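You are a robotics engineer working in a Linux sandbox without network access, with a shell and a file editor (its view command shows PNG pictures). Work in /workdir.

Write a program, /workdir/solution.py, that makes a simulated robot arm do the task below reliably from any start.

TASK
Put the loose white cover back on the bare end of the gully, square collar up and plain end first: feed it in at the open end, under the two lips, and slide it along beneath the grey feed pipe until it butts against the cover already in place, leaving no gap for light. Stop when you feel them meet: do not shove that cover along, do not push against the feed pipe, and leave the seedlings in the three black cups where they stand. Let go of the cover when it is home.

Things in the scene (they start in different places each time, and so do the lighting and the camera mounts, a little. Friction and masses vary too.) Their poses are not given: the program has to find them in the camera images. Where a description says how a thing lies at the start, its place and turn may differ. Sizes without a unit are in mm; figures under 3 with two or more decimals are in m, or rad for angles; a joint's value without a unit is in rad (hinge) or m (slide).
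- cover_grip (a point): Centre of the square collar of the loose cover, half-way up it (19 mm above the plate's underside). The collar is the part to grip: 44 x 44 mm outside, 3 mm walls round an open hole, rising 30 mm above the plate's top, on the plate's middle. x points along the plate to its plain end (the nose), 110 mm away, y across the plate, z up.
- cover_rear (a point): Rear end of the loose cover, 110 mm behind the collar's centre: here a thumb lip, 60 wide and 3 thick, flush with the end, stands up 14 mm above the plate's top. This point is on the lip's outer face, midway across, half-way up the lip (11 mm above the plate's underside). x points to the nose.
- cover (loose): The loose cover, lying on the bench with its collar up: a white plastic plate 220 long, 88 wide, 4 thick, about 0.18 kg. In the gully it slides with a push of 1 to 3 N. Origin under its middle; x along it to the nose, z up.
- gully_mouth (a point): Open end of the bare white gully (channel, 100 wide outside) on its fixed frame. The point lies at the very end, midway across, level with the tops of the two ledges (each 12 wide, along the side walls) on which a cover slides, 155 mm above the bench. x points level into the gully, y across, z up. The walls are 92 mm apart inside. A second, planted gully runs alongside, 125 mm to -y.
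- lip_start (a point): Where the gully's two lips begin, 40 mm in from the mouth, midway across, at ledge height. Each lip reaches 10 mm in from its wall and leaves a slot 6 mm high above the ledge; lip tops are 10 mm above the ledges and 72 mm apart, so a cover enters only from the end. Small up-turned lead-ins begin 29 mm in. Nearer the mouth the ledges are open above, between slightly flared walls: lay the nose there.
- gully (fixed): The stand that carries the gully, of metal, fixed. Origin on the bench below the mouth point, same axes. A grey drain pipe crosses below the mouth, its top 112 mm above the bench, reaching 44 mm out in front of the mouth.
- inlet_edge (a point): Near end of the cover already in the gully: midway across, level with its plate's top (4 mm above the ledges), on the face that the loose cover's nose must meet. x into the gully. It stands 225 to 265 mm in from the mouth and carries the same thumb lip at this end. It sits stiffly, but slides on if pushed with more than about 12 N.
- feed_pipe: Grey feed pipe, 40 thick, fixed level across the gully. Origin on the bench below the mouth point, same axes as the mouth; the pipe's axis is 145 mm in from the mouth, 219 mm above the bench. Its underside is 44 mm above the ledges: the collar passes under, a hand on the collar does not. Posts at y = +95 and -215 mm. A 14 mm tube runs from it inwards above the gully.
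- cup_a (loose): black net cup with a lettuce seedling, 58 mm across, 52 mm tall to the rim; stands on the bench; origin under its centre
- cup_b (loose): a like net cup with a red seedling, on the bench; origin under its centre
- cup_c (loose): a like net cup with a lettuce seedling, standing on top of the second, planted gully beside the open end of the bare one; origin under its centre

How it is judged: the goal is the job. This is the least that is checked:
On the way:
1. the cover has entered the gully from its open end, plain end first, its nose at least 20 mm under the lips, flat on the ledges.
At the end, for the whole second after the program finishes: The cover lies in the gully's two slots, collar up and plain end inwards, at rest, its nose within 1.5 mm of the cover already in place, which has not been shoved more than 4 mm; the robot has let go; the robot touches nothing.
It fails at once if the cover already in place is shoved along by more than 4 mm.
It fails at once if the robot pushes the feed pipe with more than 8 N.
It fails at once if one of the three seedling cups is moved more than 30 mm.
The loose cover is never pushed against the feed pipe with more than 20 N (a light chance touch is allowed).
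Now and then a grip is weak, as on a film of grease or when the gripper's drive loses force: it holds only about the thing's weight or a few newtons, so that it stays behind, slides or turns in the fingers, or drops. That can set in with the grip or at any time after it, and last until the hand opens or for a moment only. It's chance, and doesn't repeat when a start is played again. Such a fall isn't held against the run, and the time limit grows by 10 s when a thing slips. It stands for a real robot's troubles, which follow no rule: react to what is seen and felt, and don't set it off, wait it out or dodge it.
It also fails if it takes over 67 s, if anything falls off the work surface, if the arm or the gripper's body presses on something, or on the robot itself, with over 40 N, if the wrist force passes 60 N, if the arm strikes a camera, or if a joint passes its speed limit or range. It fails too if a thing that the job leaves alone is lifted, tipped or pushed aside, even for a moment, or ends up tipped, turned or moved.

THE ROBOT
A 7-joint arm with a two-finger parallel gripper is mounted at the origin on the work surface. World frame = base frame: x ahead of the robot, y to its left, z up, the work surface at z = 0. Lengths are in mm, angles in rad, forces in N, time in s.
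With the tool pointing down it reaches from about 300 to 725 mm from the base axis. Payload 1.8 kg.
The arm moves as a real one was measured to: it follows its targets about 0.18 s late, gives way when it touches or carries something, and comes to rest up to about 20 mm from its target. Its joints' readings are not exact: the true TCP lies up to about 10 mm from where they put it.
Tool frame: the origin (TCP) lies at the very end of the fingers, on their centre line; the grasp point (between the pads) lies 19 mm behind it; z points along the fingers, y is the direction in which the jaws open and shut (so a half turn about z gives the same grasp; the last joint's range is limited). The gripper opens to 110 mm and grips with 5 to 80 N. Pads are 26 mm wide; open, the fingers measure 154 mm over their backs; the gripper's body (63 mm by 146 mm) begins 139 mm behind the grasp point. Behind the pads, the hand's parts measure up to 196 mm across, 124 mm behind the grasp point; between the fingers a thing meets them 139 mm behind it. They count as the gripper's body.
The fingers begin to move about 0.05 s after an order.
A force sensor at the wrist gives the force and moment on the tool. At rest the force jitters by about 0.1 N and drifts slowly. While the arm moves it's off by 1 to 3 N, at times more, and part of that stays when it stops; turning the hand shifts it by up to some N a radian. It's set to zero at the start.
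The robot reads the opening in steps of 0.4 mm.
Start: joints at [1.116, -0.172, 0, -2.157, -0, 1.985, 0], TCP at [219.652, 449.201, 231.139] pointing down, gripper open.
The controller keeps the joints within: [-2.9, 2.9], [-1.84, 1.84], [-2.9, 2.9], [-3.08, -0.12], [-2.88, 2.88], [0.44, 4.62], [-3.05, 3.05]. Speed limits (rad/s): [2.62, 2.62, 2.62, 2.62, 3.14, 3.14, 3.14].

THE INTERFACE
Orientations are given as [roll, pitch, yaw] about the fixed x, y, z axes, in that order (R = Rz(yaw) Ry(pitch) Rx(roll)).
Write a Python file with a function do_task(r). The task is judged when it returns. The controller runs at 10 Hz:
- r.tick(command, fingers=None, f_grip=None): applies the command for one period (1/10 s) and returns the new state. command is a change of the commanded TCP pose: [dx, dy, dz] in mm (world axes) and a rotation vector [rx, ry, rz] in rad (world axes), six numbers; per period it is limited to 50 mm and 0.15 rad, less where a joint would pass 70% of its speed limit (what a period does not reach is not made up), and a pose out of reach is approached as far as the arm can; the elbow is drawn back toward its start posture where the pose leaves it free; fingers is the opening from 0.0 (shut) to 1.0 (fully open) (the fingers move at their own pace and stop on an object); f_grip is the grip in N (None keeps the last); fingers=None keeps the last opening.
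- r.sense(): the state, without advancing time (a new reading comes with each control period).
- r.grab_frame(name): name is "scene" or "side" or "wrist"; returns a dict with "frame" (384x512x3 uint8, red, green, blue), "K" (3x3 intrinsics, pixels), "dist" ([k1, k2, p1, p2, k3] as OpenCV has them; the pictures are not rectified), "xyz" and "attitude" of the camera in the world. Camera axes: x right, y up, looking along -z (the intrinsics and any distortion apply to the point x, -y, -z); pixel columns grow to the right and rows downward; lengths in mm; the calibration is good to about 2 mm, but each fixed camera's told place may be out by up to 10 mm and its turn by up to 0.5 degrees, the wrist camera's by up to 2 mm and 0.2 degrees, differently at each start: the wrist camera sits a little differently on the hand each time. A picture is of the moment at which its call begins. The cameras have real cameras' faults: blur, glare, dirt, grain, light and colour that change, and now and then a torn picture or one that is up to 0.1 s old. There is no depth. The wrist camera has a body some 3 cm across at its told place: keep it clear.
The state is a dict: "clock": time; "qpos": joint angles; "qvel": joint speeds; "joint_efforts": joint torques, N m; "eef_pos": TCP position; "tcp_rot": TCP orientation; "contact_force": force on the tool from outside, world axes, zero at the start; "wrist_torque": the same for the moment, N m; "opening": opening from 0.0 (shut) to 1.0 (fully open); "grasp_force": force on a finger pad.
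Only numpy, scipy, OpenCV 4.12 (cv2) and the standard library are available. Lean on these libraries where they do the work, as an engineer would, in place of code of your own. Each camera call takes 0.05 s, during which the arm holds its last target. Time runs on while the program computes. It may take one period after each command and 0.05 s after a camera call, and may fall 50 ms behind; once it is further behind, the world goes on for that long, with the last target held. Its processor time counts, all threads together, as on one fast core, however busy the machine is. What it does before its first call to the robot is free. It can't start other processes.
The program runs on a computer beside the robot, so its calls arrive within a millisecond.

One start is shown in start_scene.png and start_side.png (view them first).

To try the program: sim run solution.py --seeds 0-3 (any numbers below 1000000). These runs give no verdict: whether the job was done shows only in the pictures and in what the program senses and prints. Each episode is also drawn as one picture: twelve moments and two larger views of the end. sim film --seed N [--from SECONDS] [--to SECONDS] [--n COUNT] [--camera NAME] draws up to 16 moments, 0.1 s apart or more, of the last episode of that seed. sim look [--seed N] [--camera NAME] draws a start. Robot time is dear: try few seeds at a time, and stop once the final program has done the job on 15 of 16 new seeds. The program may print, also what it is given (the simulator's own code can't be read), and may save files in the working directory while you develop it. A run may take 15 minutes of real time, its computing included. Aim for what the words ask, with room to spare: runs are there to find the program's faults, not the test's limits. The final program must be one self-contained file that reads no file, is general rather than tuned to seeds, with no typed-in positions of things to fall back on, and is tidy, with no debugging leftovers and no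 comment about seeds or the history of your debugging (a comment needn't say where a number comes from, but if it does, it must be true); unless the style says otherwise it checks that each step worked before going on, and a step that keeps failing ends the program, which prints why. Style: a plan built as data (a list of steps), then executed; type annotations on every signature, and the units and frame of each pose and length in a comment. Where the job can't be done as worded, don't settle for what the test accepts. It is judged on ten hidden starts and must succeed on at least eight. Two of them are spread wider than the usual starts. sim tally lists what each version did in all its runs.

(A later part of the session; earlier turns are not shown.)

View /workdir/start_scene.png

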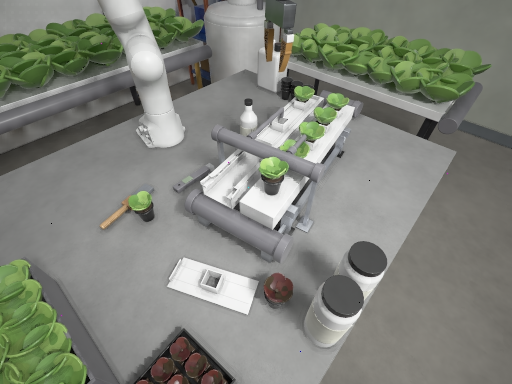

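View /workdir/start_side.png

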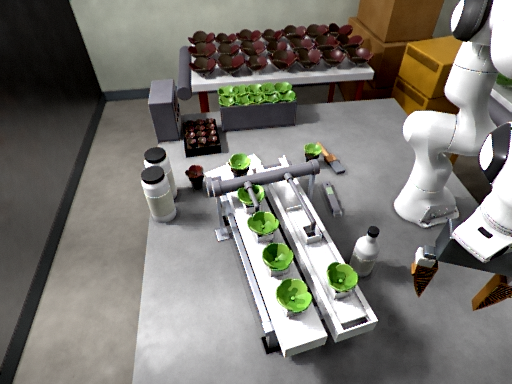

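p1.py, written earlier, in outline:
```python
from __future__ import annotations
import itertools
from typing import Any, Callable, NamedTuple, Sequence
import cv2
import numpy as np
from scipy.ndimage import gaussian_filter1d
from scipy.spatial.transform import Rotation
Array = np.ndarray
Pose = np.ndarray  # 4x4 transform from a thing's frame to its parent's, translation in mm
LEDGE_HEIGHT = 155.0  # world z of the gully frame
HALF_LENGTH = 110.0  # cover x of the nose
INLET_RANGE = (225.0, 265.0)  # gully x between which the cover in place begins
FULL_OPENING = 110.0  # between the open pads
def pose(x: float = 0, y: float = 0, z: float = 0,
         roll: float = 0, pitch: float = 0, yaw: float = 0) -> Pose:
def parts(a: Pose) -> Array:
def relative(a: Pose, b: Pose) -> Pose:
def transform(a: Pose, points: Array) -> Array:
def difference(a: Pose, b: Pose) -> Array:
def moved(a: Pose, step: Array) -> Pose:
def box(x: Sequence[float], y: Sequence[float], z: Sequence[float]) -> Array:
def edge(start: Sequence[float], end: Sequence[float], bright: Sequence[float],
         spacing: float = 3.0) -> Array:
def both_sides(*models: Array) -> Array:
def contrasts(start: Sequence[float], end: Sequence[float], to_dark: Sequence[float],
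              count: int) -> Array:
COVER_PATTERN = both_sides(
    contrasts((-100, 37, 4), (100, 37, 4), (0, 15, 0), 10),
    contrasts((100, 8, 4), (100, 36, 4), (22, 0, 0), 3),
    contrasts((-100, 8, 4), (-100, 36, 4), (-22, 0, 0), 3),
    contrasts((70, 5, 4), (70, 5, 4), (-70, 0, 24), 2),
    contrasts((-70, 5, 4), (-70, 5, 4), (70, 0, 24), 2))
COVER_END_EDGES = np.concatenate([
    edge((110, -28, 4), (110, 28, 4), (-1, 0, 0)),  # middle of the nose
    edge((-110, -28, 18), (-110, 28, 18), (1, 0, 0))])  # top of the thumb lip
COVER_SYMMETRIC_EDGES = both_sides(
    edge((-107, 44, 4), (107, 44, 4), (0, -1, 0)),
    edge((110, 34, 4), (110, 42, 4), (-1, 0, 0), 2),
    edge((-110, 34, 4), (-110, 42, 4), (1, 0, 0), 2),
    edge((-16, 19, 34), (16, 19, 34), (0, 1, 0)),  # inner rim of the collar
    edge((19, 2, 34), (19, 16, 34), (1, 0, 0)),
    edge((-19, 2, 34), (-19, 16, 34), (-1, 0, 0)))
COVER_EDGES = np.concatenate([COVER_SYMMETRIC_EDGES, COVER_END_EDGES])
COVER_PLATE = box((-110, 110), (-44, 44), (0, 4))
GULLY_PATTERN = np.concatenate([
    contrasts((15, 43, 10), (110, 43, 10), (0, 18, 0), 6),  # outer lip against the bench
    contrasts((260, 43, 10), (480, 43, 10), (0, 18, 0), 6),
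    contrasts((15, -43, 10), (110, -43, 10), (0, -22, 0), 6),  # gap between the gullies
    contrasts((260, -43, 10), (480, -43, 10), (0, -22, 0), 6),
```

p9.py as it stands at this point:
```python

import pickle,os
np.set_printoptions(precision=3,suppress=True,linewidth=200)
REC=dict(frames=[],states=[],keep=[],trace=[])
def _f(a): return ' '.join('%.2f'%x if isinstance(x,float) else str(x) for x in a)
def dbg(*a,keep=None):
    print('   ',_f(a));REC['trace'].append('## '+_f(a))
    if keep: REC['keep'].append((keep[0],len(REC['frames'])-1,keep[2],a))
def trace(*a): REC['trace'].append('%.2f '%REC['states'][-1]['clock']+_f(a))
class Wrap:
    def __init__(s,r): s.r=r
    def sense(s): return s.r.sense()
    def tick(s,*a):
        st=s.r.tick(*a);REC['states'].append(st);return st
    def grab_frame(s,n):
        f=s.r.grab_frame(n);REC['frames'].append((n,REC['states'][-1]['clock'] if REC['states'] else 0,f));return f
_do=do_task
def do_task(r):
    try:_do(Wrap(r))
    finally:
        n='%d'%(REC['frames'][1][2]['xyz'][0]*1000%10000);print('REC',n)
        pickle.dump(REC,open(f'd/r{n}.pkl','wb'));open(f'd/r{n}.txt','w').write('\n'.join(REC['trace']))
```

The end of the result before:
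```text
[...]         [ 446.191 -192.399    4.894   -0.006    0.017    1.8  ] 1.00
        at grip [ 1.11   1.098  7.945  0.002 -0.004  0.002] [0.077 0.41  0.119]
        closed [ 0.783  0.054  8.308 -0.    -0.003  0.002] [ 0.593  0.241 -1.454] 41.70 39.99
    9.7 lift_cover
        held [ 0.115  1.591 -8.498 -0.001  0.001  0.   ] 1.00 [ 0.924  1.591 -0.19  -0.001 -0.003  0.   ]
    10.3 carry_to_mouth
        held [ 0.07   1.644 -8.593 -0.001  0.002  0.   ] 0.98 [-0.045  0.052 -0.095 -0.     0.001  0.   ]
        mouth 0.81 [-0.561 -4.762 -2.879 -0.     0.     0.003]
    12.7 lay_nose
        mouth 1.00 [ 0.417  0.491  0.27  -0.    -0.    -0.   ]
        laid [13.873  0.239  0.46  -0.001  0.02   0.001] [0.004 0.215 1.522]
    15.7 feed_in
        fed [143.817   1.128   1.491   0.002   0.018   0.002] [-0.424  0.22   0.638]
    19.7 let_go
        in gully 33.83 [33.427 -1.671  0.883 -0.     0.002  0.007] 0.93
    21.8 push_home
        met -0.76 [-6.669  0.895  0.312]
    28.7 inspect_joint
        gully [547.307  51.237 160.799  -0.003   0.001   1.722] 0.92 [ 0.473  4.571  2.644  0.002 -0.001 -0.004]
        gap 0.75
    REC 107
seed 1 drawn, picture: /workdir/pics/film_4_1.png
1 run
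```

```bash
cd /workdir; cat d/r107.txt; cat > ev.py <<'E'
import sys,pickle,util
from p1 import *
def ortho(v,g,x0,x1,z,k=6):
    xs=np.arange(x1,x0,-1/k);ys=np.arange(55,-55,-1/k*1.6)
    G=np.stack(np.meshgrid(xs,ys,[z],indexing='ij'),-1)[:,:,0]
    im=cv2.remap(v.rgb[...,::-1].copy(),v.project(transform(g,G)).astype(np.float32),None,cv2.INTER_CUBIC)
    im=cv2.normalize(im,None,0,255,cv2.NORM_MINMAX)
    for a in (0,im.shape[1]//2-15,im.shape[1]-30):im[len(xs)//2,a:a+30]=(0,0,255)
    return im
rows=[]
for n in sys.argv[1:]:
    R=pickle.load(open(f'd/r{n}.pkl','rb'));K={k[0]:k for k in R['keep']}
    if 'after' not in K:continue
    i=K['before'][3][1];b,a=[(View(R['frames'][K[k][1]][2]),K[k][2]) for k in('before','after')]
    rows.append(np.hstack([ortho(*b,i-15,i+15,18),ortho(*a,i-15,i+15,18),ortho(*a,i-235,i-205,18)]));cv2.putText(rows[-1],n,(5,20),0,.7,(0,255,255),2)
if rows:cv2.imwrite('m.png',np.vstack(rows))
cv2.imwrite('m2.png',util.grid([cv2.putText(util.up(f,1),'%d %.1f'%(i,t),(5,20),0,.7,(0,255,255),2) for i,(n,t,f) in enumerate(R['frames'])][-20:],4))
E
python3 ev.py 107
```

View /workdir/m.png

View /workdir/m2.png

View /workdir/pics/film_4_1.png

```text
## [549.    42.   155.     0.     0.     1.75] 0.72
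## [ 440.   -190.      0.      0.      0.      1.82] 1.00
## gully [547.654  50.972 160.766  -0.005   0.002   1.723] 0.93 [ 9.068 -0.275  5.766 -0.005  0.002 -0.027]
## inlet 238.75
## ends [1.0, 0.0]
## [ 446.791 -196.815    4.712   -0.002    0.019    1.795] 1.00
## [ 446.191 -192.399    4.894   -0.006    0.017    1.8  ] 1.00
## at grip [ 1.11   1.098  7.945  0.002 -0.004  0.002] [0.077 0.41  0.119]
## closed [ 0.783  0.054  8.308 -0.    -0.003  0.002] [ 0.593  0.241 -1.454] 41.70 39.99
## held [ 0.115  1.591 -8.498 -0.001  0.001  0.   ] 1.00 [ 0.924  1.591 -0.19  -0.001 -0.003  0.   ]
## held [ 0.07   1.644 -8.593 -0.001  0.002  0.   ] 0.98 [-0.045  0.052 -0.095 -0.     0.001  0.   ]
## mouth 0.81 [-0.561 -4.762 -2.879 -0.     0.     0.003]
## mouth 1.00 [ 0.417  0.491  0.27  -0.    -0.    -0.   ]
14.34 16.00 [13.061 -0.033 16.981  0.002  0.019  0.001] [0.03  0.005 0.015]
14.44 14.00 [13.226 -0.252 16.635  0.001  0.019  0.001] [ 0.015  0.142 -0.118]
14.54 12.00 [13.543 -0.45  15.424 -0.     0.02   0.002] [ 0.153 -0.166  0.157]
14.64 10.00 [13.793 -0.207 13.635 -0.001  0.02   0.002] [ 0.141 -0.124  0.204]
14.74 8.00 [13.923  0.286 11.734 -0.001  0.02   0.002] [-0.291  0.048  0.266]
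14.84 6.00 [13.98   0.764  9.964 -0.001  0.02   0.002] [-0.004 -0.175  0.229]
14.94 5.00 [14.021  1.161  8.392 -0.001  0.02   0.001] [-0.116  0.189 -0.248]
15.04 4.20 [14.091  1.595  7.502 -0.     0.02   0.001] [-0.252 -0.297  0.08 ]
15.14 3.40 [14.12   1.698  7.085  0.     0.02   0.001] [-0.298 -0.055  0.13 ]
15.24 2.60 [14.079  1.356  6.529 -0.     0.02   0.001] [-0.091 -0.142 -0.025]
15.34 1.80 [13.946  0.54   5.622 -0.001  0.02   0.001] [-0.287 -0.171 -0.288]
15.44 1.00 [13.854 -0.032  4.282 -0.002  0.02   0.001] [-0.305 -0.225  0.452]
15.54 0.20 [13.853 -0.118  2.612 -0.002  0.02   0.001] [-0.143 -0.024 -0.046]
15.64 -0.60 [13.94   0.197  0.997 -0.001  0.02   0.001] [-0.308  0.191 -0.059]
15.74 -1.40 [13.873  0.239  0.46  -0.001  0.02   0.001] [0.004 0.215 1.522]
## laid [13.873  0.239  0.46  -0.001  0.02   0.001] [0.004 0.215 1.522]
15.84 16.50 0.04 0.59 [13.898  0.235  0.449 -0.001  0.02   0.001] [-0.577  0.323  1.602]
15.94 19.00 0.11 0.74 [14.298 -0.107  0.452 -0.001  0.02  -0.001] [-1.383  0.479  1.857]
16.04 21.50 0.20 0.96 [15.829 -0.852  0.512 -0.001  0.02  -0.005] [-1.276  0.477  1.242]
16.14 24.00 0.30 1.02 [18.241 -1.613  0.515 -0.001  0.02  -0.007] [-1.204  0.508  1.286]
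16.24 26.50 0.40 1.09 [21.031 -2.313  0.648 -0.002  0.021 -0.007] [-0.35   0.054  1.102]
16.34 29.00 0.41 1.11 [23.996 -2.645  0.653 -0.002  0.02  -0.007] [-0.788  0.033  1.047]
16.44 31.50 0.42 1.12 [26.717 -2.695  0.689 -0.001  0.02  -0.007] [-0.671 -0.092  0.948]
16.54 34.00 0.40 1.11 [29.194 -2.552  0.721 -0.001  0.02  -0.006] [-0.78   0.19   0.906]
16.64 36.50 0.44 1.09 [31.543 -2.366  0.735 -0.001  0.02  -0.006] [-0.918 -0.343  1.058]
16.74 39.00 0.37 1.10 [33.789 -2.159  0.747 -0.001  0.02  -0.006] [-0.62  -0.083  1.182]
16.84 41.50 0.35 1.15 [35.983 -1.966  0.768 -0.     0.02  -0.006] [-1.111  0.046  0.697]
16.94 44.00 0.36 1.07 [38.166 -1.761  0.782 -0.     0.02  -0.007] [-1.251  0.255  1.462]
17.04 46.50 0.41 1.19 [40.302 -1.553  0.782  0.     0.021 -0.007] [-1.576  0.569  1.175]
17.14 49.00 0.53 1.23 [42.43  -1.273  0.82   0.     0.021 -0.006] [-1.014  0.317  0.917]
17.24 51.50 0.59 1.21 [44.927 -1.189  0.857  0.     0.021 -0.006] [-0.912 -0.074  0.481]
17.34 54.00 0.57 1.08 [47.55  -1.167  0.804  0.001  0.021 -0.005] [-1.385  0.377  0.462]
17.44 56.50 0.65 0.95 [49.734 -1.113  0.813  0.001  0.021 -0.005] [-1.175  0.227  1.37 ]
17.54 61.00 0.70 1.04 [51.793 -1.038  0.819  0.001  0.021 -0.005] [-0.77  -0.078  1.257]
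17.64 65.50 0.68 1.10 [54.29  -1.035  0.791  0.001  0.021 -0.006] [-1.427  0.491  1.302]
17.74 70.00 0.78 1.18 [57.45  -0.966  0.825  0.001  0.021 -0.007] [-0.7    0.167  1.444]
17.84 74.50 0.81 1.29 [61.334 -0.876  0.846  0.002  0.021 -0.007] [-0.889 -0.072  1.491]
17.94 79.00 0.80 1.41 [65.577 -0.799  0.858  0.002  0.021 -0.007] [-1.043 -0.338  1.405]
18.04 83.50 0.73 1.51 [69.825 -0.714  0.882  0.002  0.021 -0.006] [-0.848 -0.043  1.342]
18.14 88.00 0.72 1.60 [73.957 -0.647  0.883  0.002  0.021 -0.005] [-1.327 -0.039  1.47 ]
18.24 92.50 0.71 1.72 [77.851 -0.577  0.871  0.002  0.021 -0.004] [-1.166 -0.059  2.118]
18.34 97.00 0.70 2.00 [81.654 -0.497  0.898  0.002  0.02  -0.004] [-1.214 -0.259  1.778]
18.44 101.50 0.65 2.19 [85.779 -0.441  0.939  0.002  0.02  -0.004] [-1.191  0.277  1.996]
18.54 106.00 0.70 2.44 [89.991 -0.385  0.958  0.002  0.02  -0.004] [-1.653  0.806  2.133]
18.64 110.50 0.87 2.72 [94.358 -0.299  1.03   0.002  0.02  -0.004] [-1.721  0.264  1.768]
18.74 115.00 0.92 2.91 [99.069 -0.211  1.084  0.002  0.02  -0.004] [-1.459  0.668  1.628]
18.84 119.50 1.05 3.07 [103.95   -0.13    1.122   0.002   0.019  -0.004] [-0.95   0.5    1.519]
18.94 124.00 1.15 3.20 [108.707  -0.037   1.154   0.002   0.019  -0.003] [-1.552  0.459  1.324]
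19.04 128.50 1.24 3.28 [113.319   0.05    1.199   0.002   0.019  -0.003] [-1.423  0.698  1.08 ]
19.14 133.00 1.38 3.30 [117.881   0.134   1.22    0.002   0.019  -0.003] [-1.752  0.523  1.104]
19.24 137.50 1.49 3.33 [122.376   0.221   1.241   0.002   0.019  -0.003] [-1.273 -0.034  1.271]
19.34 142.00 1.48 3.40 [126.862   0.303   1.271   0.002   0.019  -0.003] [-1.244  0.595  0.984]
19.44 146.50 1.60 3.39 [131.325   0.365   1.281   0.002   0.019  -0.003] [-1.587  0.52   1.342]
19.54 151.00 1.70 3.48 [135.642   0.454   1.284   0.002   0.019  -0.003] [-2.129  0.855  1.282]
## fed [143.817   1.128   1.491   0.002   0.018   0.002] [-0.424  0.22   0.638]
## in gully 33.83 [33.427 -1.671  0.883 -0.     0.002  0.007] 0.93
23.34 -103.57 114.58 [-108.737   -0.861    0.119    0.002    0.      -0.001] [-0.28   0.329  0.054]
23.44 -98.57 114.49 [-107.337   -1.1      0.398    0.001    0.       0.001] [-0.602  0.051 -0.278]
23.54 -93.57 113.09 [-103.52    -1.401    0.399    0.001   -0.       0.006] [-0.172  0.003 -0.151]
23.64 -88.57 109.27 [-98.291  -1.527   0.321   0.     -0.001   0.008] [-0.142  0.482 -0.198]
23.74 -83.57 104.04 [-92.859  -1.52    0.309   0.     -0.002   0.009] [-0.395  0.165 -0.181]
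23.84 -78.57 98.61 [-87.845  -1.435   0.371   0.     -0.003   0.009] [-2.016 -0.019  0.01 ]
23.94 -73.57 93.60 [-83.978  -1.425   0.379  -0.     -0.003   0.008] [-1.341 -0.377 -0.184]
24.04 -68.57 89.73 [-80.267  -1.365   0.388  -0.001  -0.004   0.007] [-1.083 -0.183 -0.313]
24.14 -63.57 86.02 [-75.828  -1.252   0.39   -0.001  -0.004   0.006] [-0.897  0.298 -0.095]
24.24 -58.57 81.58 [-70.699  -1.089   0.388  -0.     -0.005   0.006] [-1.543 -0.002 -0.1  ]
24.34 -53.57 76.45 [-65.277  -1.011   0.384   0.     -0.005   0.006] [-2.21  -0.122 -0.135]
24.44 -48.57 71.03 [-59.937  -1.044   0.385   0.     -0.005   0.006] [-1.438 -0.114 -0.147]
24.54 -43.57 65.69 [-54.799  -1.082   0.39   -0.     -0.006   0.006] [-1.635 -0.175 -0.586]
24.64 -38.57 60.55 [-49.782  -1.049   0.391  -0.     -0.006   0.006] [-1.26   0.051 -0.646]
24.74 -33.57 55.53 [-44.759  -0.963   0.397  -0.     -0.006   0.006] [-1.097 -0.421 -0.573]
24.84 -28.57 50.51 [-39.69   -0.86    0.399   0.     -0.006   0.006] [-1.228  0.327 -0.194]
24.94 -23.57 45.44 [-34.616  -0.77    0.399   0.001  -0.007   0.005] [-1.287  0.011 -0.544]
25.04 -18.57 40.37 [-29.588  -0.688   0.401   0.001  -0.007   0.005] [-1.455  0.258  0.017]
25.14 -13.57 35.34 [-24.609  -0.596   0.406   0.001  -0.007   0.005] [-1.527 -0.213  0.265]
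25.24 -9.32 30.36 [-19.649  -0.483   0.41    0.001  -0.007   0.005] [-1.735  0.403  0.121]
25.34 -5.85 25.40 [-14.871  -0.346   0.414   0.001  -0.007   0.005] [-1.434  0.386 -0.139]
25.44 -3.15 20.62 [-10.684  -0.225   0.418   0.002  -0.007   0.005] [-1.642  0.63   0.111]
25.54 -1.12 16.43 [-7.458 -0.13   0.425  0.002 -0.007  0.005] [-1.769  0.546 -0.387]
25.64 0.39 13.21 [-5.272 -0.069  0.429  0.002 -0.006  0.005] [-1.934  0.541  0.226]
25.74 1.55 11.02 [-3.965 -0.036  0.435  0.002 -0.006  0.005] [-2.135  0.727  0.202]
25.84 2.55 9.71 [-3.163 -0.018  0.443  0.002 -0.005  0.005] [-2.025  0.622  0.421]
25.94 3.55 8.91 [-2.47   0.004  0.448  0.002 -0.005  0.005] [-2.182  0.81   0.674]
26.04 4.55 8.22 [-1.633  0.034  0.451  0.002 -0.005  0.005] [-2.389  0.755  0.506]
26.14 5.55 7.38 [-0.608  0.068  0.453  0.002 -0.005  0.005] [-2.598  0.91   0.225]
26.24 6.55 6.36 [ 0.529  0.091  0.449  0.002 -0.005  0.005] [-2.366  0.703  0.372]
26.34 7.55 5.22 [ 1.586  0.134  0.453  0.003 -0.005  0.005] [-2.109  0.73   0.509]
26.44 8.55 4.16 [ 2.597  0.165  0.453  0.003 -0.004  0.005] [-2.387  1.044  0.433]
26.54 9.55 3.15 [ 3.587  0.175  0.448  0.003 -0.004  0.006] [-2.423  1.293  0.422]
26.64 10.55 2.16 [ 4.503  0.188  0.443  0.003 -0.004  0.006] [-2.503  1.195  0.78 ]
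26.74 11.55 1.25 [ 5.393  0.231  0.447  0.003 -0.004  0.006] [-2.655  1.234  0.628]
26.84 12.55 0.36 [ 6.257  0.267  0.454  0.003 -0.003  0.006] [-3.453  1.414  0.938]
26.94 13.55 -0.51 [ 6.252  0.279  0.481  0.003 -0.002  0.006] [-3.238  1.126  0.658]
27.04 14.55 -0.50 [ 6.286  0.269  0.504  0.003 -0.001  0.006] [-3.746  1.199  0.805]
27.14 15.55 -0.54 [ 6.338  0.274  0.52   0.003 -0.     0.005] [-4.285  1.212  0.578]
27.24 16.55 -0.59 [6.39  0.284 0.525 0.003 0.    0.005] [-4.744  1.092  0.635]
27.34 17.55 -0.64 [6.433 0.294 0.53  0.003 0.    0.004] [-5.252  0.966  0.629]
27.44 18.55 -0.68 [6.471 0.301 0.542 0.003 0.001 0.004] [-5.558  1.097  0.551]
27.54 19.55 -0.72 [6.506 0.307 0.558 0.003 0.002 0.004] [-6.201  0.715  0.415]
27.64 20.55 -0.76 [6.544 0.311 0.575 0.003 0.003 0.004] [-6.669  0.895  0.312]
## met -0.76 [-6.669  0.895  0.312]
27.74 [-6.1    1.028  0.609]
## gully [547.307  51.237 160.799  -0.003   0.001   1.722] 0.92 [ 0.473  4.571  2.644  0.002 -0.001 -0.004]
## gap 0.75
```

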